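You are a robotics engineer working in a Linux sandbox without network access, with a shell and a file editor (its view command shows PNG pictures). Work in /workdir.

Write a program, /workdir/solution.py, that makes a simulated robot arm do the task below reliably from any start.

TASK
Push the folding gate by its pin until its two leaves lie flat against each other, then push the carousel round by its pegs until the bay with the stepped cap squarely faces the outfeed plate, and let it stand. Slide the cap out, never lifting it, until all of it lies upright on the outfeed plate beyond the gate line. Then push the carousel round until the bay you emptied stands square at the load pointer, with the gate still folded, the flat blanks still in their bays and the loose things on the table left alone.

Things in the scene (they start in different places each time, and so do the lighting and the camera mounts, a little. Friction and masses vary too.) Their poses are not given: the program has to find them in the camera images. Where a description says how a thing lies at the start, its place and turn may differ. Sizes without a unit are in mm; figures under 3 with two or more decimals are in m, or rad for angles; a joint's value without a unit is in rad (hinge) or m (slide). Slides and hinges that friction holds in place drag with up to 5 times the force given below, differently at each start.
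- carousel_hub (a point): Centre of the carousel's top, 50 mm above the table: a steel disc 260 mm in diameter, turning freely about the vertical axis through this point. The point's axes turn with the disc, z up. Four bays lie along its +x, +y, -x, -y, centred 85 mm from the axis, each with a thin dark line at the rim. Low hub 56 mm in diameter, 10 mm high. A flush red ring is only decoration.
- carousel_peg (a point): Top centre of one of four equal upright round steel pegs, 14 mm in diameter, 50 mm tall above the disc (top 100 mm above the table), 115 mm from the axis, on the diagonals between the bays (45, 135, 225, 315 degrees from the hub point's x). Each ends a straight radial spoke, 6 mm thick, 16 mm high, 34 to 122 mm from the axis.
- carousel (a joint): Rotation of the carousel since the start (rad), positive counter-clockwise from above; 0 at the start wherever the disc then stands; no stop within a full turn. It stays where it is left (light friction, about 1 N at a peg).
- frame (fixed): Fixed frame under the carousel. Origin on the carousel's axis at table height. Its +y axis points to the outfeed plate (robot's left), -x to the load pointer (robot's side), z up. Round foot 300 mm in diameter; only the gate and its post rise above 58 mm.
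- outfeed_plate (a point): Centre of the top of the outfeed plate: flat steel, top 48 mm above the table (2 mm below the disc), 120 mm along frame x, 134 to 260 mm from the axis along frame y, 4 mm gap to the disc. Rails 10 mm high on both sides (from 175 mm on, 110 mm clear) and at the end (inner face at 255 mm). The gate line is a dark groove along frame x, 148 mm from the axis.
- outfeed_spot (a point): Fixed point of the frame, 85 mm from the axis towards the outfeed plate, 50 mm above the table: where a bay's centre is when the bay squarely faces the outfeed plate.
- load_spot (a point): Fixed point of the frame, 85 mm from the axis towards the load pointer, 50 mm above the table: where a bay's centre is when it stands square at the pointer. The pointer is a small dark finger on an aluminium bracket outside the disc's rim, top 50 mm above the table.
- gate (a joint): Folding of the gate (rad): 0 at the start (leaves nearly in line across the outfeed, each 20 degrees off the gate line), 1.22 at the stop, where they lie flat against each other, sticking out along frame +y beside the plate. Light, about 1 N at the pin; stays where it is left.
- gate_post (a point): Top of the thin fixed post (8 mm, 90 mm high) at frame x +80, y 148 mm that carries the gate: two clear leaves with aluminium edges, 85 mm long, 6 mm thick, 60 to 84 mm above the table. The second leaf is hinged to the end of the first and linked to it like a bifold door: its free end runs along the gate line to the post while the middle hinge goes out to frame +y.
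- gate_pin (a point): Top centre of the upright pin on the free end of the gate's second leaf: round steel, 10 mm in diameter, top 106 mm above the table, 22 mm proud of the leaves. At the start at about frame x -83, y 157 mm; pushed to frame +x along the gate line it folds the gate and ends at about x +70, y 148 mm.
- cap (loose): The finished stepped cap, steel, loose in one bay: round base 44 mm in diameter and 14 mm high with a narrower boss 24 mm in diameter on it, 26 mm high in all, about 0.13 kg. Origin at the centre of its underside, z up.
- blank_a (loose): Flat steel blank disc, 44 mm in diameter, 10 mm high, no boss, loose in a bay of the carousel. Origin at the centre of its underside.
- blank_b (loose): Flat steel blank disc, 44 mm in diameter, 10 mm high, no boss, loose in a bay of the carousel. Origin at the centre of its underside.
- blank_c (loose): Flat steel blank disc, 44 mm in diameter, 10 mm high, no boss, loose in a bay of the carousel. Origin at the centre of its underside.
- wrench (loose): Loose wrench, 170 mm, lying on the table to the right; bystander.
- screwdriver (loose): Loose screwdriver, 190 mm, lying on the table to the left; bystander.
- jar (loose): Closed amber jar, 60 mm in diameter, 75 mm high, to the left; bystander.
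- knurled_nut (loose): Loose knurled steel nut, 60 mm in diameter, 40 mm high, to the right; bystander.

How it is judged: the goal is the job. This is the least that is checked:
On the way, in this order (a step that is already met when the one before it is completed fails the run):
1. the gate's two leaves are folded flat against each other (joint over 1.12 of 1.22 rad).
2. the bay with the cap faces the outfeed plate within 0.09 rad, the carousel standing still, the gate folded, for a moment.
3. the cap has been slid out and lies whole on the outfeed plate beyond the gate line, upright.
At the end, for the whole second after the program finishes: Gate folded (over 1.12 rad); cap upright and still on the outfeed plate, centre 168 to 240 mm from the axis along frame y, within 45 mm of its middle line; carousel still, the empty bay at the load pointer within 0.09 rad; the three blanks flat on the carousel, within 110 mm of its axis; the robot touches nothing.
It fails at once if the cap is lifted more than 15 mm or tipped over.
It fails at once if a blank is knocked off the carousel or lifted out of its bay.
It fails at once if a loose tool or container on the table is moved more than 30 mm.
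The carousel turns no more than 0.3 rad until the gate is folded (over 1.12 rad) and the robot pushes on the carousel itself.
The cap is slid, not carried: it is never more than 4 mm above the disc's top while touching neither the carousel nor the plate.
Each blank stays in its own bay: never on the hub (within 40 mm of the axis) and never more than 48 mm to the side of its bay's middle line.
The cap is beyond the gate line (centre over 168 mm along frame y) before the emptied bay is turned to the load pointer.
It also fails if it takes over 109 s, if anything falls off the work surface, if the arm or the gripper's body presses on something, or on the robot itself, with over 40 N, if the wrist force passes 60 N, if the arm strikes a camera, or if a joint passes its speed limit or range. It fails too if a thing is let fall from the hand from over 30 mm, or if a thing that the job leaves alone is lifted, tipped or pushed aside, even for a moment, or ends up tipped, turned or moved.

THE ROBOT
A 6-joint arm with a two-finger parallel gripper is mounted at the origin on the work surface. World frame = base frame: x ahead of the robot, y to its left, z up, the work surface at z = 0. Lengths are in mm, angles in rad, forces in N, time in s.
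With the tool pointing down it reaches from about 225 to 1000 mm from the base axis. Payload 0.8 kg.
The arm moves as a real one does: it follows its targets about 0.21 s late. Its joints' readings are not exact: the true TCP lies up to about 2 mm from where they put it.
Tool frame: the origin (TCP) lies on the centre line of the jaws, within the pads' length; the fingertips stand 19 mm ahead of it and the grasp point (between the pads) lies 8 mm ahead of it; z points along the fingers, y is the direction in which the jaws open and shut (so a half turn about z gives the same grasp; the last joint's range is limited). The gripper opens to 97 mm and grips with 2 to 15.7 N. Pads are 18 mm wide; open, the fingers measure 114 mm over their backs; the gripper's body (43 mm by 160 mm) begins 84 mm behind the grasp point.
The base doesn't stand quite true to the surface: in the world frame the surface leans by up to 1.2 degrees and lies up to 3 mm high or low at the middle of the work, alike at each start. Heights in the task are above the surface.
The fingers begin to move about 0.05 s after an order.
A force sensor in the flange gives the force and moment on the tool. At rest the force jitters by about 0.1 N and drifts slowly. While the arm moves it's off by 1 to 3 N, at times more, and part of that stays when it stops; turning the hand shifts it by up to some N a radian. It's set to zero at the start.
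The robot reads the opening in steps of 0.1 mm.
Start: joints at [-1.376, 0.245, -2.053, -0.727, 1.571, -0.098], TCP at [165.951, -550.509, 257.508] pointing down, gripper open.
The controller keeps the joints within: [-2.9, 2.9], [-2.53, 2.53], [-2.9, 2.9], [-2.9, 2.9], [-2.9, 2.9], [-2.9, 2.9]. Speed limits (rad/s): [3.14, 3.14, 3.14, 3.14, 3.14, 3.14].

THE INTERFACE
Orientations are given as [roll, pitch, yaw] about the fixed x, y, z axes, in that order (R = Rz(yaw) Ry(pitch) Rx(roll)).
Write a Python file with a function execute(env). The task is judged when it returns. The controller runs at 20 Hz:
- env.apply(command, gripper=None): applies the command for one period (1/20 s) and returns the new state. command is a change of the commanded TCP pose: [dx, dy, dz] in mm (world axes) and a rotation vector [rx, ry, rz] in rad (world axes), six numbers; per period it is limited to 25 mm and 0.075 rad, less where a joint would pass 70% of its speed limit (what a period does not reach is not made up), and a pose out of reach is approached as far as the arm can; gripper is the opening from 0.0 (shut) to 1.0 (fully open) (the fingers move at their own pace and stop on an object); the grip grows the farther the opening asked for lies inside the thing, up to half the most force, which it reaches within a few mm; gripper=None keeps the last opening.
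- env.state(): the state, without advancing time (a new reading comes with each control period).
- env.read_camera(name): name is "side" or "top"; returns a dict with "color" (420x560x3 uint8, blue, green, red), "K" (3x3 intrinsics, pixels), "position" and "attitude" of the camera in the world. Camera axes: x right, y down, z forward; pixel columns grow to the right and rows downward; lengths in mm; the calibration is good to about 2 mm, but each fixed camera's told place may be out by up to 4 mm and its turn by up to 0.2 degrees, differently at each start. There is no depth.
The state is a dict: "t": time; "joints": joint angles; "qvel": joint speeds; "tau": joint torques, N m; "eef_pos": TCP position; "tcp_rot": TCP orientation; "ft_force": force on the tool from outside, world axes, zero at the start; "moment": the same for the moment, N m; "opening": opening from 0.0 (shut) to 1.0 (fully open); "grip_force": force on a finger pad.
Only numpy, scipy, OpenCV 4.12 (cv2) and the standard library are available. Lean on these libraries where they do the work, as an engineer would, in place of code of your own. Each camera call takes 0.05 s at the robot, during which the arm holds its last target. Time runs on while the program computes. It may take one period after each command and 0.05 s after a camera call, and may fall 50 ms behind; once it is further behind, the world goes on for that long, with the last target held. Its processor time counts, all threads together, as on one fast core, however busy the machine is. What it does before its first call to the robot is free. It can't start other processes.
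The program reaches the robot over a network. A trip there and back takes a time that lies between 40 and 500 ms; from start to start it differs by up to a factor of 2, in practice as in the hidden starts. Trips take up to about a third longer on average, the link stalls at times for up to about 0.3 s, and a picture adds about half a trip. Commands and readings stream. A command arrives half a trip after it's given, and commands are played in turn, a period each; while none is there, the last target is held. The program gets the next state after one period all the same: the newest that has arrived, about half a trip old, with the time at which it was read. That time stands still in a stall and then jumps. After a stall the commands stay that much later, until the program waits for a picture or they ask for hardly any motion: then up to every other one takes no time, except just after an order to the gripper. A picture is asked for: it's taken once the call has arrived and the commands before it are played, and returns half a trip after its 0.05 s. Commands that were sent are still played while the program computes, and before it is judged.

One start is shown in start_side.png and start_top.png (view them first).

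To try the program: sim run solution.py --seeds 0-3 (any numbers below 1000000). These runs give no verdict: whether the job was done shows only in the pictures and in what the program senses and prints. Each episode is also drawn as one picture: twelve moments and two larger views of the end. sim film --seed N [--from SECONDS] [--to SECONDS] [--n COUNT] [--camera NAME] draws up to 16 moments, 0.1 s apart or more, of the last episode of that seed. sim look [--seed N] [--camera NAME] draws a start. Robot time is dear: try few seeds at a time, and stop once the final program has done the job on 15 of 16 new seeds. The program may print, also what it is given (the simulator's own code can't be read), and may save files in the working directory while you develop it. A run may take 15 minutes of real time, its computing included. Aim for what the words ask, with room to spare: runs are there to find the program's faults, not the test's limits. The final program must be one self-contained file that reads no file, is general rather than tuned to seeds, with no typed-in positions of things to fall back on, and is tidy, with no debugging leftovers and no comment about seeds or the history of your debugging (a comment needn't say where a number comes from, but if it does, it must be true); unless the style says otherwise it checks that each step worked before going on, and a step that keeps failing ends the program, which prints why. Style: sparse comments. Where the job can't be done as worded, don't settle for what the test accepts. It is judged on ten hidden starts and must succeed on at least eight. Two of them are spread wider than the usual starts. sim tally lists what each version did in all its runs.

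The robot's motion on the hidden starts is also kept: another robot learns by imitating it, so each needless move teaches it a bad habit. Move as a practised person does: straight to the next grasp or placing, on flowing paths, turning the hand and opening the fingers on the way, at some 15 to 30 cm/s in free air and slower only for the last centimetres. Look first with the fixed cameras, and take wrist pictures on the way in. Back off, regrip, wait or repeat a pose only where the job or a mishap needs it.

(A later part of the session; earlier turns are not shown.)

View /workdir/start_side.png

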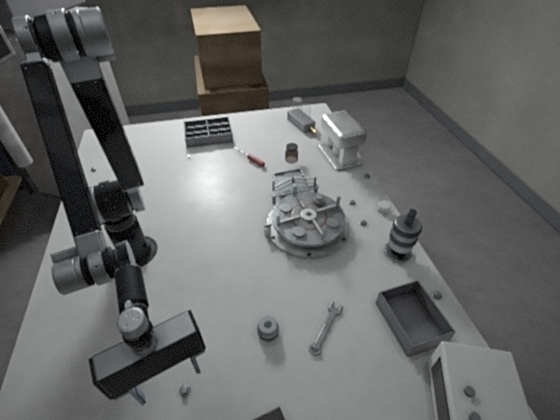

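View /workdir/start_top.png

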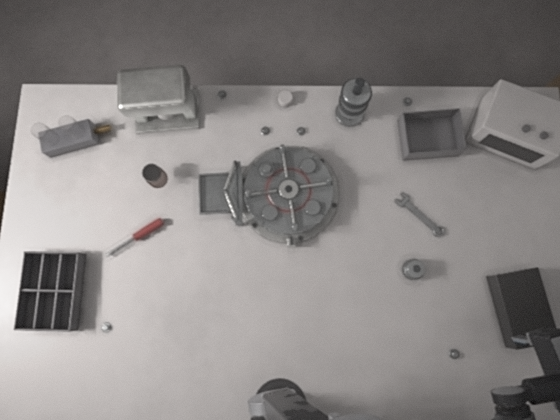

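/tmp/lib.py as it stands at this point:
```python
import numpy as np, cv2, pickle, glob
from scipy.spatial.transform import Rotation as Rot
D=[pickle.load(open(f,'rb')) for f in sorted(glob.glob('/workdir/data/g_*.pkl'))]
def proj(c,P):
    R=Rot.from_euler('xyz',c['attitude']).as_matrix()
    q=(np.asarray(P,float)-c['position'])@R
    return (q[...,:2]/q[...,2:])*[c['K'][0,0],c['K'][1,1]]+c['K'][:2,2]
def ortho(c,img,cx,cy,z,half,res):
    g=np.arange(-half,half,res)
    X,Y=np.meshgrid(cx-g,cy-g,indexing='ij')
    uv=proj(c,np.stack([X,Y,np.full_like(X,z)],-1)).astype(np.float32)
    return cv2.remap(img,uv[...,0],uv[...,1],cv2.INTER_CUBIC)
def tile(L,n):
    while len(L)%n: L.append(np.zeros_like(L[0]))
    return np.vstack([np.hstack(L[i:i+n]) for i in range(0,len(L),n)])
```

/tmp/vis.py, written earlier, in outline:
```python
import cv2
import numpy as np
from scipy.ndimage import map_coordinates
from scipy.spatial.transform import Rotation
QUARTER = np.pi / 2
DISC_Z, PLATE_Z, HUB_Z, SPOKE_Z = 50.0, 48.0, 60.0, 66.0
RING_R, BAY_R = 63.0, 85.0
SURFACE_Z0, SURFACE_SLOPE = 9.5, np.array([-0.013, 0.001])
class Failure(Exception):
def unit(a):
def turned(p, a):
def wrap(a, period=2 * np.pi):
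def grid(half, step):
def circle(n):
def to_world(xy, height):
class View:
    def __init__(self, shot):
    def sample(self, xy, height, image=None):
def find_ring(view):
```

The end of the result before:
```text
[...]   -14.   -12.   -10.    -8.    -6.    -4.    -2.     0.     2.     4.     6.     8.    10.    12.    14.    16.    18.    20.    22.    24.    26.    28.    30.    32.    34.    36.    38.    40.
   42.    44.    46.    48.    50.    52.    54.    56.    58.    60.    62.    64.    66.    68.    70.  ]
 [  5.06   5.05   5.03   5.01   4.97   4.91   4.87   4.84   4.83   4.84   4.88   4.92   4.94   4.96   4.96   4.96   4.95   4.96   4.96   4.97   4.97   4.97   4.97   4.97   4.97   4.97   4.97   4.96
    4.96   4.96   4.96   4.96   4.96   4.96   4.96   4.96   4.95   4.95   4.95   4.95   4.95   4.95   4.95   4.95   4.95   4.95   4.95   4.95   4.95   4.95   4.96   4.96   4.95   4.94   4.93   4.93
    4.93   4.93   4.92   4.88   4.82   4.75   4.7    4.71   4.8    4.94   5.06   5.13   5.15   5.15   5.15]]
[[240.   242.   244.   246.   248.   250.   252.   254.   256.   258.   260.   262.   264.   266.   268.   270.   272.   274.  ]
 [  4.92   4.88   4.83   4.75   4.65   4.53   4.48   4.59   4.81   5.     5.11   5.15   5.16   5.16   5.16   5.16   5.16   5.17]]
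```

```bash
cd /tmp; cat >> vis.py <<'E'

def strip(xs, ys):
    return np.stack(np.meshgrid(xs, ys, indexing="ij"), -1)

def find_frame_yaw(view):
    yaws = np.arange(-0.9, 0.9, 0.003)
    def seen(xy, height):
        return view.sample(turned(xy, yaws.reshape((-1,) + (1,) * (xy.ndim - 1))), height)
    bolts = 140 * unit(np.radians(11 + 60 * np.arange(6)))[:, None]
    dark = np.median(seen(bolts + 10 * circle(12), 12.0), -1) - seen(bolts + 2.5 * circle(6), 12.0).mean(-1)
    score = np.clip(dark, 0, 0.5).sum(-1)
    along, across = np.arange(190, 252, 4.0), np.arange(-50, 51, 5.0)
    rails = [strip(s * np.array([50., 56., 64.]), along) for s in (-1, 1)]
    rails.append(strip(across, [244., 252., 262.]).swapaxes(0, 1))
    pl=0
    for rail in rails:
        inner, middle, outer = np.median(seen(rail, 55.0), -1).T
        pl = pl+np.minimum(abs(middle - inner) + abs(middle - outer), 0.6)
    tot=score+pl
    i=tot.argmax()
    return yaws[i], tot[i], tot[abs(yaws-yaws[i])>.1].max(), yaws[score.argmax()]-yaws[i], score[i],pl[i]

def spoke_profile(view, angles):
    line = strip(np.arange(38, 100, 3.0), [-6.5, 0.0, 6.5])
    a = angles[:, None] + QUARTER * np.arange(4)
    g = view.sample(turned(line, a[..., None, None]), SPOKE_Z)
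    return np.clip(2 * g[..., 1] - g[..., 0] - g[..., 2], -0.5, 0.5).mean(-1)

def rim(view, centres, radius, height):
    ring = circle(24)
    c = centres[..., None, :]
    return abs(view.sample(c + (radius + 2.2) * ring, height) - view.sample(c + (radius - 2.2) * ring, height))
E
cat > p3.py <<'E'
from lib import *
from vis import *
np.set_printoptions(suppress=True,precision=3,linewidth=200)
truth=[2,2,1,0,1,2,1,0,0,0,0,1,1,0,0,2,1,0,2,2,2,1,0,2]
L=[]
for d,tr in zip(D,truth):
    t,s=View(d['top'][0]),View(d['side'][0])
    c,sc,s2=find_ring(t); a,qa=find_hub(t,c,6); b,qb=find_hub(s,a,18)
    t.origin,s.origin=a,b
    y=find_frame_yaw(t); t.yaw=s.yaw=y[0]
    A=np.arange(-.785,.785,.003)
    pt,ps=spoke_profile(t,A),spoke_profile(s,A)
    at,as_=A[pt.sum(1).argmax()],A[ps.sum(1).argmax()]
    near=abs(A-at)<.2
    print(np.array(y),'|',np.array([at,as_-at,pt.mean(1).max(),ps.mean(1).max()]),A[near][ps[near].argmax(0)]-at)
    cs=BAY_R*unit(at+np.pi/4+QUARTER*np.arange(4))[:,None]+grid(12,1).reshape(-1,2)
    f=lambda v,r,h:np.sqrt(rim(v,cs,r,h)).mean(-1)
    cap=sum(w*(f(v,12,76.)+f(v,22,63.)) for v,w in((t,1),(s,1)))
    bl=sum(w*f(v,22,60.) for v,w in((t,1),(s,1)))
    ic=cap.argmax(1); k=np.arange(4)
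    boss=(f(t,12,76.)[k,ic],f(s,12,76.)[k,ic])
    pb=cs[k,bl.argmax(1)]
    fl=[np.array([np.percentile(abs(x-np.median(x)),70) for x in v.sample(pb[:,None]+np.vstack([r*circle(24) for r in(8,12,16)]),60.)]) for v in (t,s)]
    j=cap.max(1).argmax()
    print('     ',tr,j,cap.max(1),(cap.max(1)-bl.max(1)),fl[0]+fl[1],turned(cs[j,ic[j]],-(at+np.pi/4+j*QUARTER)))
    row=[]
    for v in(t,s):
        g=v.sample(cs[j,ic[j]]-grid(40,.5),76.); g=cv2.normalize(g,None,0,255,cv2.NORM_MINMAX).astype(np.uint8)
        g=cv2.cvtColor(g,cv2.COLOR_GRAY2BGR);cv2.circle(g,(80,80),24,(0,0,255),1);L.append(g)
cv2.imwrite('a.png',tile(L,8))
E
python3 p3.py
```

View /tmp/a.png

```text
[-0.021  4.046  1.296  0.012  2.428  1.617] | [0.094 0.003 0.433 0.365] [-0.03  -0.003  0.027  0.003]
      2 2 [1.036 1.025 1.375 0.845] [0.323 0.277 0.721 0.214] [0.042 0.05  0.238 0.032] [81.174  4.622]
[-0.135  4.514  2.341  0.003  2.727  1.787] | [-0.059 -0.006  0.5    0.469] [-0.012  0.003 -0.012 -0.015]
      2 2 [1.034 1.099 1.498 1.083] [0.257 0.35  0.818 0.275] [0.041 0.058 0.451 0.047] [81.512 -0.914]
[-0.282  4.2    2.539 -0.024  2.5    1.7  ] | [0.121 0.003 0.423 0.315] [-0.006 -0.006  0.054  0.009]
      1 1 [0.932 1.127 1.031 1.019] [0.298 0.523 0.298 0.261] [0.058 0.468 0.04  0.072] [95.681  5.824]
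[-0.192  4.301  2.596  1.044  2.569  1.732] | [ 0.052 -0.006  0.48   0.409] [-0.003 -0.012 -0.015  0.003]
      0 0 [1.321 0.994 1.139 1.125] [0.668 0.315 0.296 0.324] [0.533 0.043 0.046 0.046] [83.367 -4.163]
[-0.252  3.925  2.398  0.006  2.363  1.562] | [0.082 0.006 0.454 0.344] [-0.039  0.015  0.039 -0.009]
      1 2 [0.991 1.057 1.112 1.103] [0.301 0.402 0.339 0.329] [0.052 0.598 0.04  0.046] [81.602 -6.816]
[-0.204  4.065  2.792  1.053  2.756  1.31 ] | [ 0.118 -0.012  0.5    0.45 ] [-0.06  -0.024  0.012 -0.012]
      2 2 [0.829 1.075 1.457 1.026] [0.262 0.244 0.795 0.279] [0.031 0.056 0.715 0.024] [77.812 -0.572]
[ 0.234  4.138  2.7   -1.05   2.58   1.557] | [-0.125  0.006  0.481  0.386] [-0.051  0.021  0.042  0.003]
      1 1 [0.688 1.168 0.975 0.935] [0.161 0.561 0.287 0.229] [0.019 0.439 0.034 0.023] [82.884 16.838]
[-0.087  4.     1.219  0.006  2.55   1.45 ] | [ 0.037 -0.003  0.489  0.437] [-0.012  0.     0.021 -0.027]
      0 0 [1.201 1.004 0.987 1.043] [0.631 0.291 0.226 0.3  ] [0.225 0.032 0.05  0.029] [81.179 -7.642]
[0.087 4.227 1.35  0.006 2.872 1.355] | [0.028 0.    0.452 0.318] [-0.024  0.003  0.021 -0.012]
      0 0 [1.239 0.853 1.011 1.008] [0.607 0.164 0.247 0.289] [0.341 0.04  0.042 0.059] [73.691  0.317]
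[ 0.003  4.375  1.163 -0.006  2.824  1.552] | [-0.107  0.     0.491  0.364] [-0.012 -0.003  0.048 -0.012]
      0 0 [1.112 0.901 1.087 0.873] [0.568 0.283 0.282 0.232] [0.397 0.043 0.04  0.058] [85.906 -8.437]
[-0.216  3.558  2.225  0.996  2.077  1.481] | [0.076 0.015 0.5   0.295] [-0.012 -0.006  0.039  0.039]
      0 0 [1.275 1.016 1.042 1.063] [0.686 0.21  0.263 0.299] [0.433 0.05  0.054 0.05 ] [68.078  1.289]
[-0.282  4.17   2.755  1.035  2.711  1.458] | [0.094 0.006 0.322 0.292] [-0.009 -0.009  0.027  0.015]
      1 1 [0.899 1.168 1.073 1.065] [0.289 0.536 0.278 0.297] [0.051 0.437 0.025 0.039] [86.541  1.275]
[-0.237  3.404  2.406  1.05   2.384  1.02 ] | [0.142 0.    0.446 0.316] [-0.072 -0.021  0.036  0.033]
      1 1 [0.824 1.21  0.988 0.888] [0.28  0.635 0.264 0.191] [0.028 0.325 0.05  0.024] [85.801 10.6  ]
[ 0.006  4.395  1.01  -0.003  2.754  1.641] | [-0.113  0.003  0.49   0.342] [-0.009  0.009  0.015  0.   ]
      0 2 [0.998 0.842 1.04  0.948] [0.529 0.215 0.29  0.29 ] [0.221 0.033 0.044 0.036] [88.767 -8.112]
[ 0.213  3.99   2.569 -0.003  2.534  1.457] | [-0.068  0.     0.459  0.5  ] [-0.045  0.    -0.009 -0.033]
      0 0 [1.352 1.031 1.052 1.076] [0.593 0.285 0.299 0.268] [0.643 0.065 0.031 0.043] [73.247 -4.344]
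[-0.216  3.4    1.779  1.044  1.758  1.642] | [ 0.034 -0.006  0.438  0.177] [-0.018 -0.03   0.033  0.027]
      2 2 [0.896 0.937 1.265 1.01 ] [0.305 0.329 0.626 0.341] [0.044 0.059 0.3   0.049] [85.827  3.509]
[0.114 4.279 1.91  0.    2.767 1.512] | [-0.038  0.012  0.5    0.443] [-0.006  0.018  0.042 -0.033]
      1 1 [0.961 1.128 1.013 0.967] [0.284 0.444 0.315 0.281] [0.041 0.427 0.062 0.06 ] [76.198  8.157]
[ 0.051  4.402  1.058 -0.009  2.864  1.538] | [-0.116  0.012  0.5    0.399] [-0.021 -0.021  0.048  0.021]
      0 0 [1.324 1.022 1.053 1.042] [0.62  0.409 0.279 0.282] [0.465 0.069 0.053 0.058] [68.143 -1.964]
[-0.15   3.966  2.78   0.009  2.759  1.207] | [-0.011 -0.006  0.488  0.339] [-0.03  -0.006  0.018  0.003]
      2 2 [0.938 0.754 1.216 0.931] [0.272 0.231 0.609 0.243] [0.059 0.022 0.568 0.052] [92.77   0.793]
[-0.132  4.616  3.002 -0.003  2.987  1.629] | [-0.038 -0.003  0.471  0.38 ] [-0.042 -0.018  0.024  0.042]
      2 2 [0.932 0.993 1.448 1.072] [0.273 0.272 0.789 0.304] [0.035 0.066 0.44  0.034] [80.814 -1.574]
[-0.27   3.839  2.395  1.047  2.378  1.461] | [ 0.106 -0.006  0.459  0.343] [-0.012 -0.006  0.018 -0.015]
      2 2 [0.975 0.934 1.299 1.061] [0.348 0.337 0.652 0.299] [0.033 0.047 0.498 0.048] [88.261  3.92 ]
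[0.147 3.195 1.88  0.    1.816 1.379] | [-0.14  -0.006  0.435  0.415] [-0.006 -0.021  0.003 -0.003]
      1 1 [0.942 1.167 0.959 1.025] [0.26  0.53  0.249 0.279] [0.03  0.421 0.031 0.049] [78.6   -0.188]
[-0.231  4.175  2.896 -0.006  2.869  1.305] | [0.079 0.    0.5   0.403] [-0.021  0.012  0.042 -0.015]
      0 0 [1.295 0.927 1.018 0.99 ] [0.626 0.284 0.286 0.324] [0.424 0.05  0.05  0.045] [74.573 -6.268]
[ 0.171  3.968  2.516 -1.056  2.432  1.536] | [-0.113  0.015  0.496  0.269] [-0.015  0.048  0.018 -0.027]
      2 2 [1.013 0.903 1.303 0.764] [0.275 0.352 0.699 0.3  ] [0.037 0.041 0.225 0.05 ] [86.709  3.752]
```

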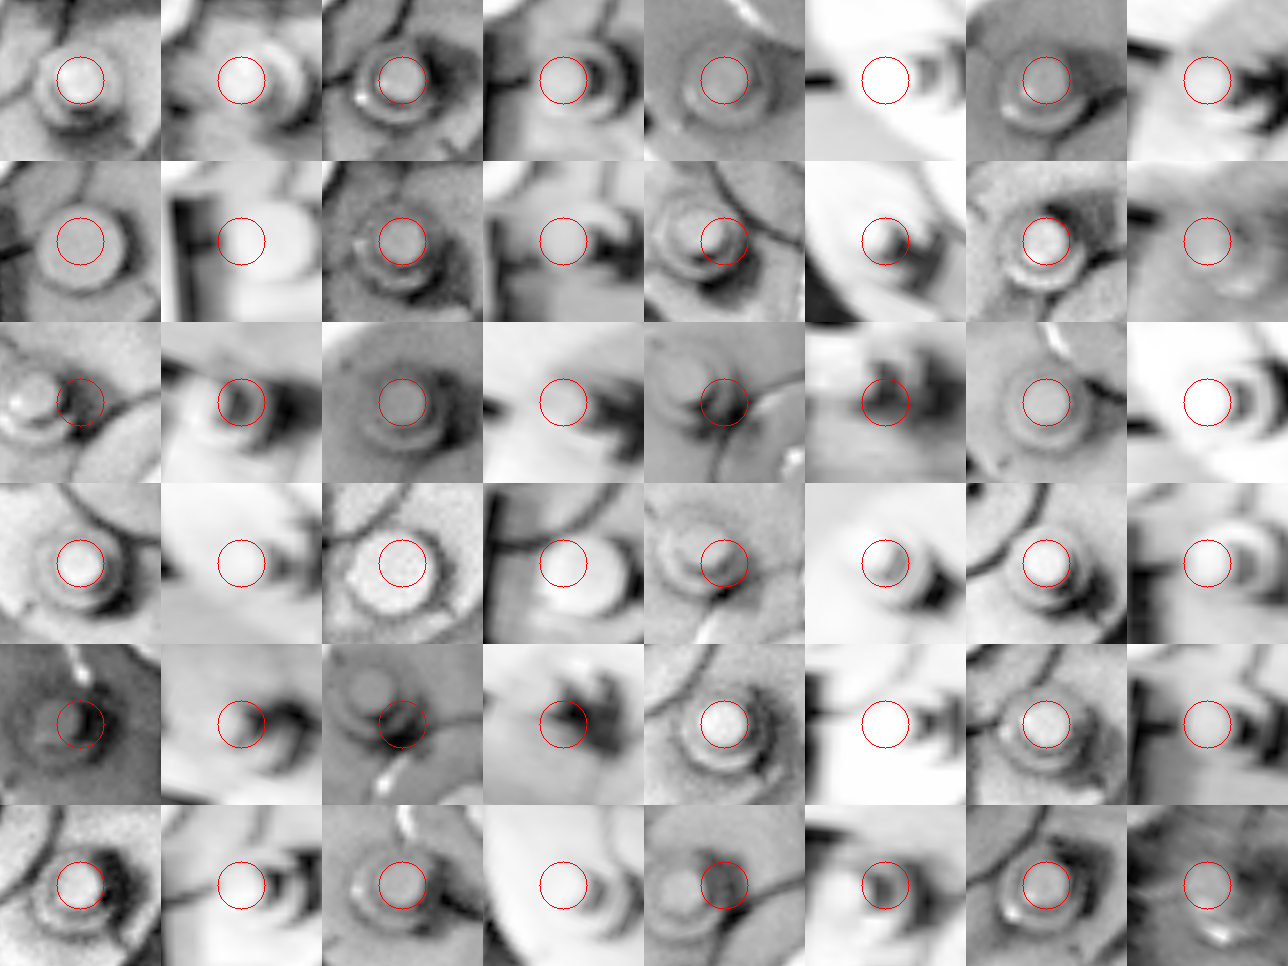

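```bash
cd /tmp; cat >> vis.py <<'E'

def roundness(view, centre, reach, radius, height):
    """How well a lighter round top face fits at each point of grid(reach, 1) about centre."""
    half = radius + 2
    gx, gy = np.gradient(cv2.GaussianBlur(view.sample(centre + grid(reach + half, 1.0), height), (0, 0), 1.0))
    norm = np.sqrt(gx ** 2 + gy ** 2 + 0.008 ** 2)
    g = grid(half, 1.0)
    r = np.linalg.norm(g, axis=-1)
    band = np.exp(-0.5 * (r - radius) ** 2)
    inward = (-g * (band / band.sum() / np.maximum(r, 1))[..., None]).astype(np.float32)
    return sum(cv2.matchTemplate((d / norm).astype(np.float32), inward[..., k].copy(), cv2.TM_CCORR) for k, d in enumerate((gx, gy)))
E
cat > p4.py <<'E'
from lib import *
from vis import *
np.set_printoptions(suppress=True,precision=2,linewidth=200)
truth=[2,2,1,0,1,2,1,0,0,0,0,1,1,0,0,2,1,0,2,2,2,1,0,2]
L=[];VV=[]
for d,tr in zip(D,truth):
    t,s=View(d['top'][0]),View(d['side'][0])
    c,sc,s2=find_ring(t); a,qa=find_hub(t,c,6); b,qb=find_hub(s,a,18)
    t.origin,s.origin=a,b
    y=find_frame_yaw(t); t.yaw=s.yaw=y[0]
    A=np.arange(-.785,.785,.003)
    at=A[spoke_profile(t,A).sum(1).argmax()]
    G=grid(16,1.).reshape(-1,2);cp=[];bl=[];fl=[];pos=[]
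    for k in range(4):
        c=BAY_R*unit(at+np.pi/4+QUARTER*k)
        parts=[roundness(v,c,16,r,h).ravel() for v in(t,s) for r,h in((12,76.),(22,64.))]
        cap=(parts[0]+parts[1]+parts[2]+parts[3])/4
        b=sum(roundness(v,c,16,22,60.).ravel() for v in (t,s))/2
        cp.append(cap.max());bl.append(b.max());pos.append(c+G[cap.argmax()])
        fl.append(sum(np.percentile(abs(x-np.median(x)),70) for x in [v.sample(c+G[b.argmax()]+np.vstack([r*circle(24) for r in(8,12,16)]),60.) for v in (t,s)]))
        if k==tr: info=(np.array([p[cap.argmax()] for p in parts]),G[(parts[0]+parts[1]).argmax()]-G[cap.argmax()],G[(parts[2]+parts[3]).argmax()]-G[cap.argmax()])
    j=np.argmax(fl)
    print(tr,j,np.array(cp),np.array(bl),np.array(fl),turned(pos[j],-(at+np.pi/4+j*QUARTER)),*info)
    for v in(t,s):
        g=v.sample(pos[j]-grid(40,.5),76.); g=cv2.normalize(g,None,0,255,cv2.NORM_MINMAX).astype(np.uint8)
        g=cv2.cvtColor(g,cv2.COLOR_GRAY2BGR);cv2.circle(g,(80,80),24,(0,0,255),1);L.append(g)
cv2.imwrite('a.png',tile(L,8))
E
python3 p4.py
```

View /tmp/a.png

```text
2 2 [0.28 0.47 0.81 0.34] [0.64 0.84 0.78 0.77] [0.04 0.05 0.24 0.03] [81.81  3.85] [0.79 0.81 0.86 0.78] [0. 1.] [1. 0.]
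2 2 [0.48 0.42 0.64 0.55] [0.83 0.73 0.52 0.87] [0.04 0.06 0.34 0.05] [80.85 -1.66] [0.81 0.46 0.63 0.65] [ 1. -1.] [0. 0.]
1 1 [0.16 0.66 0.51 0.49] [0.55 0.51 0.75 0.84] [0.06 0.3  0.04 0.07] [95.68  5.82] [0.83 0.8  0.67 0.37] [1. 0.] [-1.  1.]
0 0 [0.66 0.29 0.54 0.52] [0.57 0.67 0.81 0.83] [0.37 0.04 0.05 0.05] [83.44 -2.75] [0.89 0.57 0.77 0.41] [-1.  1.] [ 0. -1.]
1 1 [0.47 0.47 0.55 0.51] [0.78 0.24 0.82 0.85] [0.05 0.1  0.04 0.05] [86.87  5.52] [0.73 0.45 0.61 0.08] [0. 0.] [-11.   7.]
2 2 [0.31 0.46 0.65 0.49] [0.54 0.9  0.52 0.78] [0.03 0.06 0.41 0.02] [77.65 -1.98] [0.86 0.5  0.7  0.52] [0. 0.] [ 1. -1.]
1 1 [0.29 0.53 0.35 0.45] [0.56 0.51 0.69 0.76] [0.02 0.36 0.03 0.02] [89.29  5.53] [0.79 0.8  0.35 0.19] [0. 0.] [-9. 14.]
0 0 [0.57 0.43 0.41 0.52] [0.46 0.83 0.84 0.88] [0.23 0.03 0.05 0.03] [81.23 -6.23] [0.82 0.33 0.72 0.43] [0. 0.] [-1. -3.]
0 0 [0.58 0.35 0.35 0.44] [0.43 0.75 0.8  0.82] [0.34 0.04 0.04 0.06] [91.05 13.98] [0.7  0.36 0.76 0.52] [1. 0.] [-1. -1.]
0 0 [0.41 0.27 0.46 0.41] [0.32 0.65 0.86 0.79] [0.1  0.04 0.04 0.05] [84.5  -8.59] [0.89 0.29 0.34 0.11] [0. 0.] [-21.  23.]
0 0 [0.4  0.43 0.38 0.46] [0.25 0.89 0.84 0.8 ] [0.31 0.05 0.05 0.05] [89.66  5.32] [ 0.72  0.61  0.42 -0.13] [0. 0.] [12.  9.]
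1 1 [0.38 0.57 0.52 0.48] [0.65 0.4  0.83 0.82] [0.05 0.24 0.02 0.04] [86.54  1.28] [0.85 0.63 0.57 0.22] [0. 0.] [0. 1.]
1 1 [0.36 0.64 0.37 0.47] [0.61 0.5  0.78 0.84] [0.03 0.34 0.05 0.02] [86.6 11.2] [0.85 0.63 0.72 0.34] [0. 0.] [1. 0.]
0 0 [0.49 0.27 0.55 0.4 ] [0.33 0.63 0.87 0.7 ] [0.26 0.03 0.04 0.04] [ 87.68 -11.08] [0.78 0.52 0.48 0.18] [0. 0.] [ 0. -1.]
0 0 [0.56 0.32 0.41 0.51] [0.29 0.75 0.72 0.83] [0.38 0.06 0.03 0.04] [86.6  -2.73] [0.72 0.42 0.82 0.28] [ 0. -1.] [0. 2.]
2 2 [0.31 0.4  0.64 0.4 ] [0.63 0.71 0.58 0.78] [0.04 0.06 0.28 0.05] [85.83  3.51] [0.67 0.56 0.77 0.56] [0. 0.] [1. 0.]
1 1 [0.32 0.4  0.38 0.48] [0.82 0.17 0.81 0.86] [0.05 0.2  0.06 0.06] [83.64 -1.47] [0.79 0.2  0.54 0.1 ] [0. 0.] [13. 16.]
0 0 [0.32 0.4  0.47 0.45] [0.08 0.84 0.89 0.81] [0.38 0.06 0.05 0.06] [90.78 -0.75] [ 0.76  0.21  0.34 -0.03] [0. 0.] [-20.  13.]
2 2 [0.34 0.23 0.62 0.4 ] [0.73 0.46 0.49 0.76] [0.06 0.02 0.46 0.05] [92.77  0.79] [0.89 0.67 0.55 0.38] [0. 1.] [-1.  0.]
2 2 [0.3  0.38 0.69 0.38] [0.63 0.76 0.55 0.76] [0.04 0.07 0.41 0.03] [81.55 -2.25] [0.89 0.55 0.74 0.58] [0. 0.] [-1.  1.]
2 2 [0.44 0.44 0.62 0.46] [0.69 0.8  0.52 0.83] [0.03 0.04 0.34 0.05] [88.11  2.51] [0.84 0.51 0.67 0.46] [0. 0.] [ 0. -1.]
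1 1 [0.36 0.51 0.41 0.46] [0.75 0.43 0.73 0.72] [0.03 0.29 0.03 0.05] [79.4  -0.79] [0.82 0.49 0.38 0.34] [0. 0.] [-20.  19.]
0 0 [0.66 0.26 0.33 0.35] [0.43 0.61 0.74 0.69] [0.34 0.05 0.05 0.05] [88.6   9.65] [0.84 0.63 0.8  0.36] [ 0. -1.] [1. 1.]
2 2 [0.42 0.33 0.71 0.31] [0.84 0.73 0.64 0.69] [0.04 0.03 0.21 0.04] [86.71  3.75] [0.85 0.67 0.84 0.49] [1. 0.] [-2. -2.]
```

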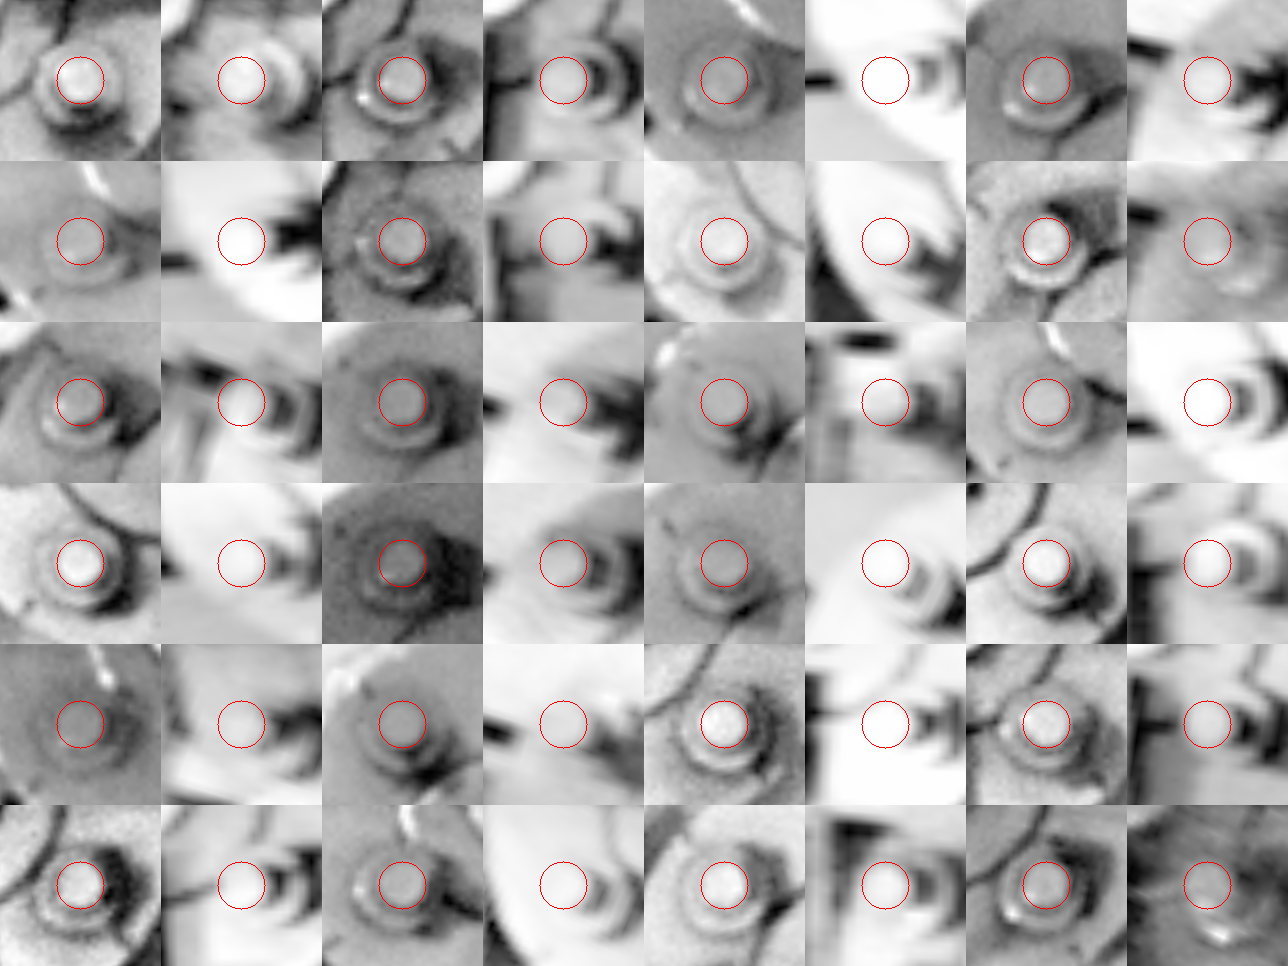

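```bash
cd /workdir; cat > solution.py <<'E'
"""Fold the gate, index the carousel, slide the cap out and bring the empty bay to the pointer.

Lengths are in mm. Plans are made in the carousel frame's axes, with heights above the table.
"""
from collections import namedtuple

import cv2
import numpy as np
from scipy.ndimage import map_coordinates
from scipy.spatial.transform import Rotation

QUARTER = np.pi / 2
PERIOD = 0.05

# The table in the robot's base frame, z = TABLE_Z0 + TABLE_SLOPE . (x, y), measured by touch.
TABLE_Z0, TABLE_SLOPE = 9.5, np.array([-0.013, 0.001])

PLATE_Z, DISC_Z, HUB_Z, SPOKE_Z = 48.0, 50.0, 60.0, 66.0
HUB_R, RING_R, BAY_R, PEG_ORBIT, PEG_R, PIN_R = 28.0, 63.0, 85.0, 115.0, 7.0, 5.0
PART_R, BOSS_R, BLANK_H, BASE_H, CAP_H = 22.0, 12.0, 10.0, 14.0, 26.0
GATE_POST, LEAF = np.array([80.0, 148.0]), 85.0
OUTFEED, POINTER = QUARTER, np.pi
CAP_GOAL = np.array([0.0, 204.0])

JAW_SPAN, TIP_AHEAD, FINGER_THICK, FINGER_HALF_WIDTH = 97.0, 19.0, 8.5, 9.0
CLEAR_Z, PIN_PUSH_Z, PEG_PUSH_Z, CAP_PUSH_H = 120.0, 93.0, 84.0, 6.0
GATE_GAP, CAP_GAP = 32.0, 20.0
FREE, NEAR, PUSH, TOUCH = 280.0, 150.0, 120.0, 45.0
ACCEL, MM_PER_RAD, FORCE_LIMIT = 550.0, 190.0, 30.0
SQUARE = 0.04
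TRIES = 3

# A waypoint of the fingertips; speed holds on the way to it and blend rounds its corner.
Way = namedtuple("Way", "xy z yaw gap speed blend", defaults=[10.0])


class Failure(Exception):
    pass


def unit(a):
    return np.stack([np.cos(a), np.sin(a)], -1)


def bearing(p):
    return np.arctan2(p[1], p[0])


def turned(p, a):
    c, s = np.cos(a), np.sin(a)
    return np.stack([c * p[..., 0] - s * p[..., 1], s * p[..., 0] + c * p[..., 1]], -1)


def wrap(a, period=2 * np.pi):
    return (a + period / 2) % period - period / 2


def mesh(xs, ys):
    return np.stack(np.meshgrid(xs, ys, indexing="ij"), -1)


def grid(half, step=1.0):
    ticks = np.arange(-half, half + step / 2, step)
    return mesh(ticks, ticks)


def circle(n):
    return unit(np.arange(n) * 2 * np.pi / n)


def peak(score, points):
    return points.reshape(-1, 2)[score.argmax()]


class Frame:
    """A pose on the table."""

    def __init__(self, origin=(0.0, 0.0), yaw=0.0):
        self.origin, self.yaw = np.array(origin, float), yaw

    def to_world(self, xy, height):
        xy = self.origin + turned(xy, self.yaw)
        return np.concatenate([xy, (TABLE_Z0 + xy @ TABLE_SLOPE + height)[..., None]], -1)

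    def from_world(self, p):
        return turned(p[:2] - self.origin, -self.yaw), p[2] - TABLE_Z0 - p[:2] @ TABLE_SLOPE


class Camera:
    """A fixed camera with its own estimate of the frame, which absorbs its mounting error."""

    def __init__(self, env, name):
        self.env, self.name, self.frame = env, name, Frame()

    def shoot(self):
        shot = self.env.read_camera(self.name)
        self.position = np.asarray(shot["position"])
        self.matrix = Rotation.from_euler("xyz", shot["attitude"]).as_matrix() @ np.transpose(shot["K"])
        b, g, r = cv2.split(shot["color"].astype(np.float32))
        self.gray, self.red = np.log((b + g + r) / 3 + 10), r - (b + g) / 2

    def sample(self, xy, height, image=None):
        q = (self.frame.to_world(xy, height) - self.position) @ self.matrix
        pixels = [q[..., 1] / q[..., 2], q[..., 0] / q[..., 2]]
        return map_coordinates(self.gray if image is None else image, pixels, order=1, mode="nearest")


def find_ring(cam):
    xy = grid(450, 2.5) + [600, 0]
    red = cam.sample(xy, DISC_Z, cam.red)
    red = np.clip(red - cv2.blur(red, (11, 11)), -6, 6)
    ring = (abs(np.linalg.norm(grid(70, 2.5), axis=-1) - RING_R) < 2.5).astype(np.float32)
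    return peak(cv2.filter2D(red, -1, ring), xy)


def find_hub(cam, guess, reach):
    """Centre of the dark bolt on the light hub."""
    r = np.linalg.norm(grid(24, 0.5), axis=-1).astype(np.float32)
    patch = cam.sample(guess + grid(reach + 24, 0.5), HUB_Z)
    score = cv2.matchTemplate(patch, np.clip((r - 6) / 7, 0, 1), cv2.TM_CCOEFF_NORMED,
                              mask=(r < 23).astype(np.float32))
    score = np.nan_to_num(score, posinf=0, neginf=0)
    if score.max() < 0.7:
        raise Failure(f"the {cam.name} camera does not show the carousel's hub")
    return guess + peak(score, grid(reach, 0.5))


def find_frame_yaw(cam):
    """Turn of the frame, from the six dark bolts in its foot and the plate's rails."""
    yaws = np.arange(-0.9, 0.9, 0.003)

    def seen(xy, height):
        return cam.sample(turned(xy, yaws[:, None, None]), height)

    bolts = 140 * unit(np.radians(11 + 60 * np.arange(6)))[:, None]
    dark = np.median(seen(bolts + 10 * circle(12), 12), -1) - seen(bolts + 2.5 * circle(6), 12).mean(-1)
    score = np.clip(dark, 0, 0.5).sum(-1)
    rails = [mesh(side * np.array([50, 56, 64]), np.arange(190, 252, 4)) for side in (-1, 1)]
    rails.append(mesh(np.arange(-50, 51, 5), [244, 252, 262]).swapaxes(0, 1))
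    for rail in rails:
        inner, middle, outer = np.median(seen(rail, 55), -1).T
        score += np.minimum(abs(middle - inner) + abs(middle - outer), 0.6)
    if score.max() < 2.0:
        raise Failure("the outfeed plate is not to be seen")
    return yaws[score.argmax()]


def find_bay(cam, guess):
    """Bearing of the bay nearest to guess, from the light tops of the four spokes."""
    bays = guess + np.arange(-QUARTER / 2, QUARTER / 2, 0.003)
    spokes = bays[:, None] + QUARTER * (np.arange(4) + 0.5)
    g = cam.sample(turned(mesh(np.arange(38, 100, 3), [-6.5, 0, 6.5]), spokes[..., None, None]), SPOKE_Z)
    score = np.clip(2 * g[..., 1] - g[..., 0] - g[..., 2], -0.5, 0.5).mean((1, 2))
    if score.max() < 0.08:
        raise Failure(f"the {cam.name} camera does not show the spokes")
    return bays[score.argmax()]


def roundness(cam, centre, reach, radius, height):
    """How well a light round face fits at each point of centre + grid(reach); 1 is a perfect fit."""
    half = radius + 2
    patch = cv2.GaussianBlur(cam.sample(centre + grid(reach + half), height), (0, 0), 1.0)
    slope = np.stack(np.gradient(patch), -1)
    slope /= np.hypot(np.linalg.norm(slope, axis=-1, keepdims=True), 0.008)
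    r = np.linalg.norm(grid(half), axis=-1, keepdims=True)
    band = np.exp(-0.5 * (r - radius) ** 2)
    inward = -grid(half) / np.maximum(r, 1) * band / band.sum()
    return cv2.matchTemplate(slope.astype(np.float32), inward.astype(np.float32), cv2.TM_CCORR)


def fit_cap(cams, centre, reach, floor):
    score = np.mean([roundness(cam, centre, reach, radius, floor + height) for cam in cams
                     for radius, height in ((BOSS_R, CAP_H), (BOSS_R, CAP_H), (PART_R, BASE_H))], 0)
    return centre + peak(score, grid(reach)), score.max()


def fit_blank(cams, centre, reach):
    """Fit of a blank's outline, and how uneven the face inside it looks."""
    score = np.mean([roundness(cam, centre, reach, PART_R, DISC_Z + BLANK_H) for cam in cams], 0)
    face = centre + peak(score, grid(reach)) + np.vstack([r * circle(24) for r in (8, 12, 16)])
    shades = [cam.sample(face, DISC_Z + BLANK_H) for cam in cams]
    return score.max(), np.mean([np.percentile(abs(s - np.median(s)), 70) for s in shades])


def find_cap(cams, bays):
    """Bearing of the cap's bay, and the cap's place in that bay's axes."""
    places, evidence = [], []
    for centre in BAY_R * unit(bays):
        place, as_cap = fit_cap(cams, centre, 20, DISC_Z)
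        as_blank, uneven = fit_blank(cams, centre, 20)
        places.append(place)
        evidence.append(as_cap - as_blank + 3 * uneven)
    second, best = np.argsort(evidence)[-2:]
    if evidence[best] - evidence[second] < 0.1:
        raise Failure("cannot tell the cap from the blanks")
    return bays[best], turned(places[best], -bays[best])


def timed_path(points, speeds, blends, brake):
    """One row (x, y, z, yaw, gap) per period along the polyline with rounded corners."""
    metric = np.array([1, 1, 1, MM_PER_RAD, 0.1])
    legs = np.diff(points, axis=0)
    lengths = np.linalg.norm(legs * metric, axis=1) + 1e-6
    cuts = np.r_[0, np.minimum(blends[:-1], 0.5 * np.minimum(lengths[:-1], lengths[1:])), 0]
    rows, limits = [points[:1]], [[0.0]]
    for i, leg in enumerate(legs):
        a, b = points[i] + leg * cuts[i] / lengths[i], points[i + 1] - leg * cuts[i + 1] / lengths[i]
        n = int(np.ceil(lengths[i] - cuts[i] - cuts[i + 1] - 1e-3))
        rows.append(np.linspace(a, b, n + 1)[1:])
        limits.append(np.full(n, speeds[i]))
        if i + 1 < len(legs):
            c = points[i + 1] + legs[i + 1] * cuts[i + 1] / lengths[i + 1]
            u = np.linspace(0, 1, int(2 * cuts[i + 1]) + 3)[1:, None]
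            rows.append((1 - u) ** 2 * b + 2 * u * (1 - u) * points[i + 1] + u ** 2 * c)
            limits.append(np.linspace(speeds[i], speeds[i + 1], len(u)))
    rows, v = np.vstack(rows), np.concatenate(limits)
    steps = np.diff(rows, axis=0) * metric
    ds = np.linalg.norm(steps, axis=1) + 1e-9
    bend = np.linalg.norm(np.diff(steps / ds[:, None], axis=0), axis=1) / ds[1:]
    s = np.r_[0, np.cumsum(ds)]
    v[1:-1] = np.minimum(v[1:-1], np.sqrt(ACCEL / (bend + 1e-9)))
    v = np.minimum(v, np.sqrt(2 * brake * (s[-1] - s)))
    ramp = 2 * ACCEL * s
    v2 = np.minimum.accumulate(v ** 2 - ramp) + ramp
    v2 = np.minimum.accumulate((v2 + ramp)[::-1])[::-1] - ramp
    v = np.sqrt(np.maximum(v2, 1e-2))
    t = np.r_[0, np.cumsum(2 * ds / (v[1:] + v[:-1]))]
    ticks = np.linspace(0, t[-1], int(t[-1] / PERIOD) + 2)[1:]
    return np.stack([np.interp(ticks, t, column) for column in rows.T], -1)


class Arm:
    """Keeps the commanded pose, tool pointing down, and plays paths given in the frame."""

    def __init__(self, env, frame):
        self.env, self.frame, self.state = env, frame, env.state()
        self.pose = np.r_[self.state["eef_pos"], self.state["tcp_rot"][2], self.state["opening"] * JAW_SPAN]

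    def here(self):
        xy, z = self.frame.from_world(self.pose[:3])
        return Way(xy, z - TIP_AHEAD, self.pose[3] - self.frame.yaw, self.pose[4], NEAR)

    def jaw_yaw(self, direction, sweep=0.0):
        """Nearest hand yaw that has the jaws' axis along direction and leaves room for a sweep."""
        now = self.here().yaw
        yaw = now + wrap(direction + QUARTER - now, np.pi)
        for end in (yaw, yaw + sweep):
            if abs(end + self.frame.yaw - bearing(self.frame.origin)) > 2.6:
                return yaw - np.sign(end) * np.pi
        return yaw

    def step(self, pose):
        change = pose - self.pose
        self.state = self.env.apply([*change[:3], 0, 0, change[3]], float(np.clip(pose[4] / JAW_SPAN, 0, 1)))
        self.pose = pose

    def follow(self, ways, brake=ACCEL):
        points = [np.r_[self.frame.to_world(w.xy, w.z + TIP_AHEAD), w.yaw + self.frame.yaw, w.gap] for w in ways]
        speeds, blends = np.array([(w.speed, w.blend) for w in ways]).T
        path = timed_path(np.array([self.pose] + points), speeds, blends, brake)
        for i, pose in enumerate(path):
            self.step(pose)
            force = np.linalg.norm(self.state["ft_force"])
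            if force > FORCE_LIMIT:
                for back in path[max(i - 20, 0):i][::-1]:
                    self.step(back)
                raise Failure(f"the hand ran into something ({force:.0f} N)")

    def hold(self, periods):
        for _ in range(periods):
            self.step(self.pose)

    def settle(self):
        """Wait until the readings show the arm at rest on its target."""
        for _ in range(30):
            self.hold(1)
            if np.linalg.norm(self.state["eef_pos"] - self.pose[:3]) < 1.5 and abs(self.state["qvel"]).max() < 0.02:
                return


def pin_place(leaf_angle):
    c, s = unit(leaf_angle)
    return GATE_POST + [-2 * LEAF * c - 2 * PIN_R * s, 2 * PIN_R * c]


class Job:
    def __init__(self, env):
        self.top, self.side = self.cams = Camera(env, "top"), Camera(env, "side")
        self.survey()
        self.arm = Arm(env, self.frame)
        self.leave = []

    def survey(self):
        for cam in self.cams:
            cam.shoot()
        top_hub = find_hub(self.top, find_ring(self.top), 6)
        side_hub = find_hub(self.side, top_hub, 18)
        self.top.frame = Frame(top_hub)
        yaw = find_frame_yaw(self.top)
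        self.top.frame, self.side.frame = Frame(top_hub, yaw), Frame(side_hub, yaw)
        self.frame = Frame(top_hub + [0.5, 0.4] * (side_hub - top_hub), yaw)
        self.bay, self.cap_in_bay = find_cap(self.cams, find_bay(self.top, QUARTER / 2) + QUARTER * np.arange(4))

    def route(self, goal):
        """Ways from the last push to goal: straight where there is room, else over the pegs and gate."""
        ways, self.leave = self.leave, []
        start = ways[-1] if ways else self.arm.here()
        level = max(goal.z, PEG_PUSH_Z)
        uprights = np.vstack([PEG_ORBIT * unit(self.bay + QUARTER * (np.arange(4) + 0.5)),
                              np.linspace(pin_place(QUARTER), GATE_POST + [0, LEAF], 9)])
        line = np.linspace(start.xy, goal.xy, 40)
        room = np.linalg.norm(line[:, None] - uprights, axis=-1).min(1)
        if room.min() < min(30.0, room[0] - 1, room[-1] - 1):
            level = CLEAR_Z
        if start.z < level:
            ways.append(start._replace(z=level, speed=NEAR, blend=14.0))
        if goal.z < level:
            ways.append(goal._replace(z=level, speed=FREE, blend=14.0))
        return ways + [goal]

    def fold_gate(self):
        """Push with the back of a half-open finger, which gives way at the gate's stop."""
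        arm, ahead = self.arm, np.array([1.0, 0.0])
        yaw = arm.jaw_yaw(0.0)
        reach = (GATE_GAP / 2 + FINGER_THICK + PIN_R) * ahead
        track = [pin_place(a) - reach for a in np.radians([20, 27, 45, 60, 84, 90])]

        def low(xy, speed):
            return Way(xy, PIN_PUSH_Z, yaw, GATE_GAP, speed)

        behind = track[0] - 16 * ahead
        ways = [Way(behind, CLEAR_Z + 25, yaw, GATE_GAP, FREE, 40.0), low(behind, NEAR), low(track[1], TOUCH)]
        ways += [low(xy, PUSH) for xy in track[2:-1]]
        for extra in 5.0 * np.arange(1, TRIES + 1):
            arm.follow(ways + [low(track[-1] + extra * ahead, TOUCH)], brake=100.0)
            arm.settle()
            ways = []
            give = (GATE_GAP - arm.state["opening"] * JAW_SPAN) / 2
            print("gate", extra, give, arm.state["ft_force"], self.frame.from_world(arm.state["eef_pos"])[0] - track[-1])
            if give > 2.0:
                break
        else:
            raise Failure("the gate's stop was not felt")
        self.leave = [low(arm.here().xy - 8 * ahead, NEAR)._replace(gap=10.0)]

    def push_peg(self, turn):
        """Turn the carousel with shut fingers, ending on the outfeed side where the side camera sees past the hand."""
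        arm, sign = self.arm, np.sign(turn)
        pegs = self.bay + QUARTER * (np.arange(4) + 0.5)
        peg = pegs[abs(wrap(pegs + turn - OUTFEED - sign * QUARTER / 2)).argmin()]
        yaw = arm.jaw_yaw(peg + QUARTER, turn)

        def at(travel, speed):
            swing = sign * travel / PEG_ORBIT
            xy = turned(np.array([PEG_ORBIT, -sign * (PEG_R + FINGER_THICK)]), peg + swing)
            return Way(xy, PEG_PUSH_Z, yaw + swing, 0.0, speed, 8.0)

        length = abs(turn) * PEG_ORBIT
        if abs(turn) < 0.3 and np.linalg.norm(at(0, 0).xy - arm.here().xy) < 12:
            ways, self.leave = [], []
        else:
            ways = self.route(at(-14, NEAR))
        ways += [at(s, 1.5 * (TOUCH if s < 12 else PUSH)) for s in np.linspace(0, length, int(length / 8) + 2)[1:]]
        arm.follow(ways, brake=250.0)
        self.leave = [at(length - 10, NEAR)]
        arm.hold(5)

    def turn_bay_to(self, target):
        for _ in range(TRIES):
            self.push_peg(wrap(target - self.bay))
            self.side.shoot()
            self.bay = find_bay(self.side, target)
            print("bay", self.bay - target, self.arm.state["ft_force"], self.arm.state["opening"])
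            if abs(self.bay - target) < SQUARE:
                return
        raise Failure(f"the carousel stays {self.bay - target:+.2f} rad off square")

    def slide_cap(self):
        arm = self.arm
        cap = turned(self.cap_in_bay, self.bay)
        heading = bearing(cap)
        yaw = arm.jaw_yaw(OUTFEED + QUARTER)
        nest = FINGER_HALF_WIDTH + np.sqrt(PART_R ** 2 - (CAP_GAP / 2) ** 2)

        def at(xy, heading, floor, speed):
            return Way(xy, floor + CAP_PUSH_H, yaw + heading - OUTFEED, CAP_GAP, speed, 20.0)

        contact = cap - nest * unit(heading)
        ways = self.route(at(contact - 8 * unit(heading), heading, DISC_Z, 60.0)._replace(blend=3.0))
        ways.append(at(contact + 6 * unit(heading), heading, DISC_Z, TOUCH))
        ways.append(at(np.array([contact[0], 125.0]), OUTFEED, DISC_Z, PUSH))
        end = at(np.array([contact[0], CAP_GOAL[1] - nest]), OUTFEED, PLATE_Z, PUSH)
        arm.follow(ways + [end], brake=250.0)
        self.leave = [end._replace(xy=end.xy - [0, 12], z=end.z + 3, speed=NEAR)]
        arm.hold(4)
        self.side.shoot()

    def withdraw(self):
        here = self.leave[-1] if self.leave else self.arm.here()
        self.arm.follow(self.leave + [here._replace(z=CLEAR_Z + 40, speed=FREE)])
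        self.arm.hold(5)
        self.side.shoot()


def execute(env):
    try:
        job = Job(env)
        job.fold_gate()
        job.turn_bay_to(OUTFEED)
        job.slide_cap()
        job.turn_bay_to(POINTER)
        job.withdraw()
        print("Done.")
    except Failure as reason:
        print(f"Stopped: {reason}.")
E
cat > dev.py <<'E'
import numpy as np, pickle, time, os
class Rec:
    def __init__(s,env): s.e=env; s.log=[]; s.pics=[]; s.cmd=np.zeros(4)
    def state(s): return s.e.state()
    def apply(s,c,g=None):
        r=s.e.apply(c,g); s.cmd=s.cmd+[c[0],c[1],c[2],c[5]]
        s.log.append(np.r_[r['t'],s.cmd,g*97,r['eef_pos'],r['tcp_rot'][2],r['opening']*97,r['ft_force'],r['grip_force'],r['joints']]); return r
    def read_camera(s,n):
        r=s.e.read_camera(n); s.pics.append((n,len(s.log),r))
        if BOTH and s.log and n=='side': s.pics.append(('top',len(s.log),s.e.read_camera('top')))
        return r
BOTH=True
ns={}; exec(open('solution.py').read(),ns)
def execute(env):
    r=Rec(env)
    try: ns['execute'](r)
    finally:
        f='data/r_%d.pk'%(time.time()*1000); print(f)
        pickle.dump((np.array(r.log),r.pics),open(f,'wb'))
E
cat > /tmp/off.py <<'E'
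import sys;sys.path.insert(0,'/workdir')
from lib import *
import solution as S, time
np.set_printoptions(suppress=True,precision=2,linewidth=200)
class E:
    def __init__(s,d): s.d=d
    def read_camera(s,n): return s.d[n][0]
    def state(s): return s.d['state']
if __name__=='__main__':
  for d in D:
    t=time.time();j=S.Job(E(d));t=time.time()-t
    b=j.bay+S.QUARTER*np.arange(4)
    ev=[S.fit_cap(j.cams,c,20,50)[1]-S.fit_blank(j.cams,c,20)[0]+3*S.fit_blank(j.cams,c,20)[1] for c in 85*S.unit(b)]
    print(j.frame.origin,round(j.frame.yaw,2),round(j.bay,2),j.cap_in_bay,np.array(ev),round(t,2))
E
cd /tmp; python3 off.py
```

```text
[528.5 -66.2] -0.02 4.02 [80.4   3.98] [ 0.4  -0.44 -0.34 -0.37] 0.13
[ 501.75 -169.5 ] -0.13 3.87 [80.84 -1.65] [ 0.66 -0.31 -0.37 -0.27] 0.1
[580.75   6.9 ] -0.28 2.48 [95.68  5.83] [ 0.64 -0.25 -0.31 -0.25] 0.1
[ 571.25 -138.  ] -0.19 0.84 [83.43 -2.75] [ 0.68 -0.36 -0.25 -0.32] 0.1
[580.5  46.9] -0.25 2.44 [86.87  5.52] [ 0.38 -0.28 -0.35 -0.3 ] 0.1
[582.75 -48.7 ] -0.2 4.04 [77.65 -1.98] [ 0.36 -0.33 -0.23 -0.41] 0.1
[594.75 -25.9 ] 0.23 2.23 [89.29  5.53] [ 0.58 -0.27 -0.33 -0.3 ] 0.1
[551.  -71.6] -0.09 0.83 [81.16 -7.63] [ 0.53 -0.42 -0.42 -0.41] 0.1
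[543.5  36.9] 0.09 0.81 [91.77 14.67] [ 0.72 -0.42 -0.43 -0.4 ] 0.09
[529.5  48.7] 0.0 0.68 [84.48 -8.59] [ 0.26 -0.3  -0.42 -0.42] 0.1
[500.5 135.3] -0.22 0.86 [89.66  5.32] [ 0.67 -0.45 -0.41 -0.33] 0.1
[569.5 -75.7] -0.28 2.45 [86.54  1.28] [ 0.57 -0.36 -0.34 -0.25] 0.1
[515.5  28.2] -0.24 2.5 [86.6 11.2] [ 0.69 -0.42 -0.41 -0.25] 0.1
[522.5 -68.2] 0.01 0.67 [ 87.69 -11.08] [ 0.59 -0.34 -0.34 -0.29] 0.1
[ 610.25 -132.2 ] 0.21 0.72 [86.6  -2.73] [ 0.9  -0.4  -0.28 -0.33] 0.1
[556.5 134.8] -0.22 3.96 [85.83  3.51] [ 0.51 -0.35 -0.29 -0.24] 0.1
[513.25  90.2 ] 0.11 2.32 [83.64 -1.47] [ 0.37 -0.37 -0.38 -0.46] 0.1
[518.25  -2.2 ] 0.05 0.67 [90.78 -0.75] [ 0.47 -0.36 -0.44 -0.35] 0.1
[560.75  34.5 ] -0.15 3.92 [92.77  0.8 ] [ 0.86 -0.37 -0.38 -0.15] 0.1
[521.25 -33.5 ] -0.13 3.89 [81.55 -2.26] [ 0.8  -0.32 -0.28 -0.36] 0.1
[592.25 -58.5 ] -0.27 4.03 [88.89  3.14] [ 0.66 -0.34 -0.24 -0.39] 0.1
[ 554.25 -142.4 ] 0.15 2.22 [79.4  -0.79] [ 0.54 -0.32 -0.26 -0.37] 0.1
[523.5 -38.2] -0.23 0.86 [88.6   9.65] [ 0.79 -0.25 -0.37 -0.3 ] 0.1
[581.5 -51. ] 0.17 3.81 [86.71  3.75] [ 0.43 -0.35 -0.43 -0.34] 0.1
```

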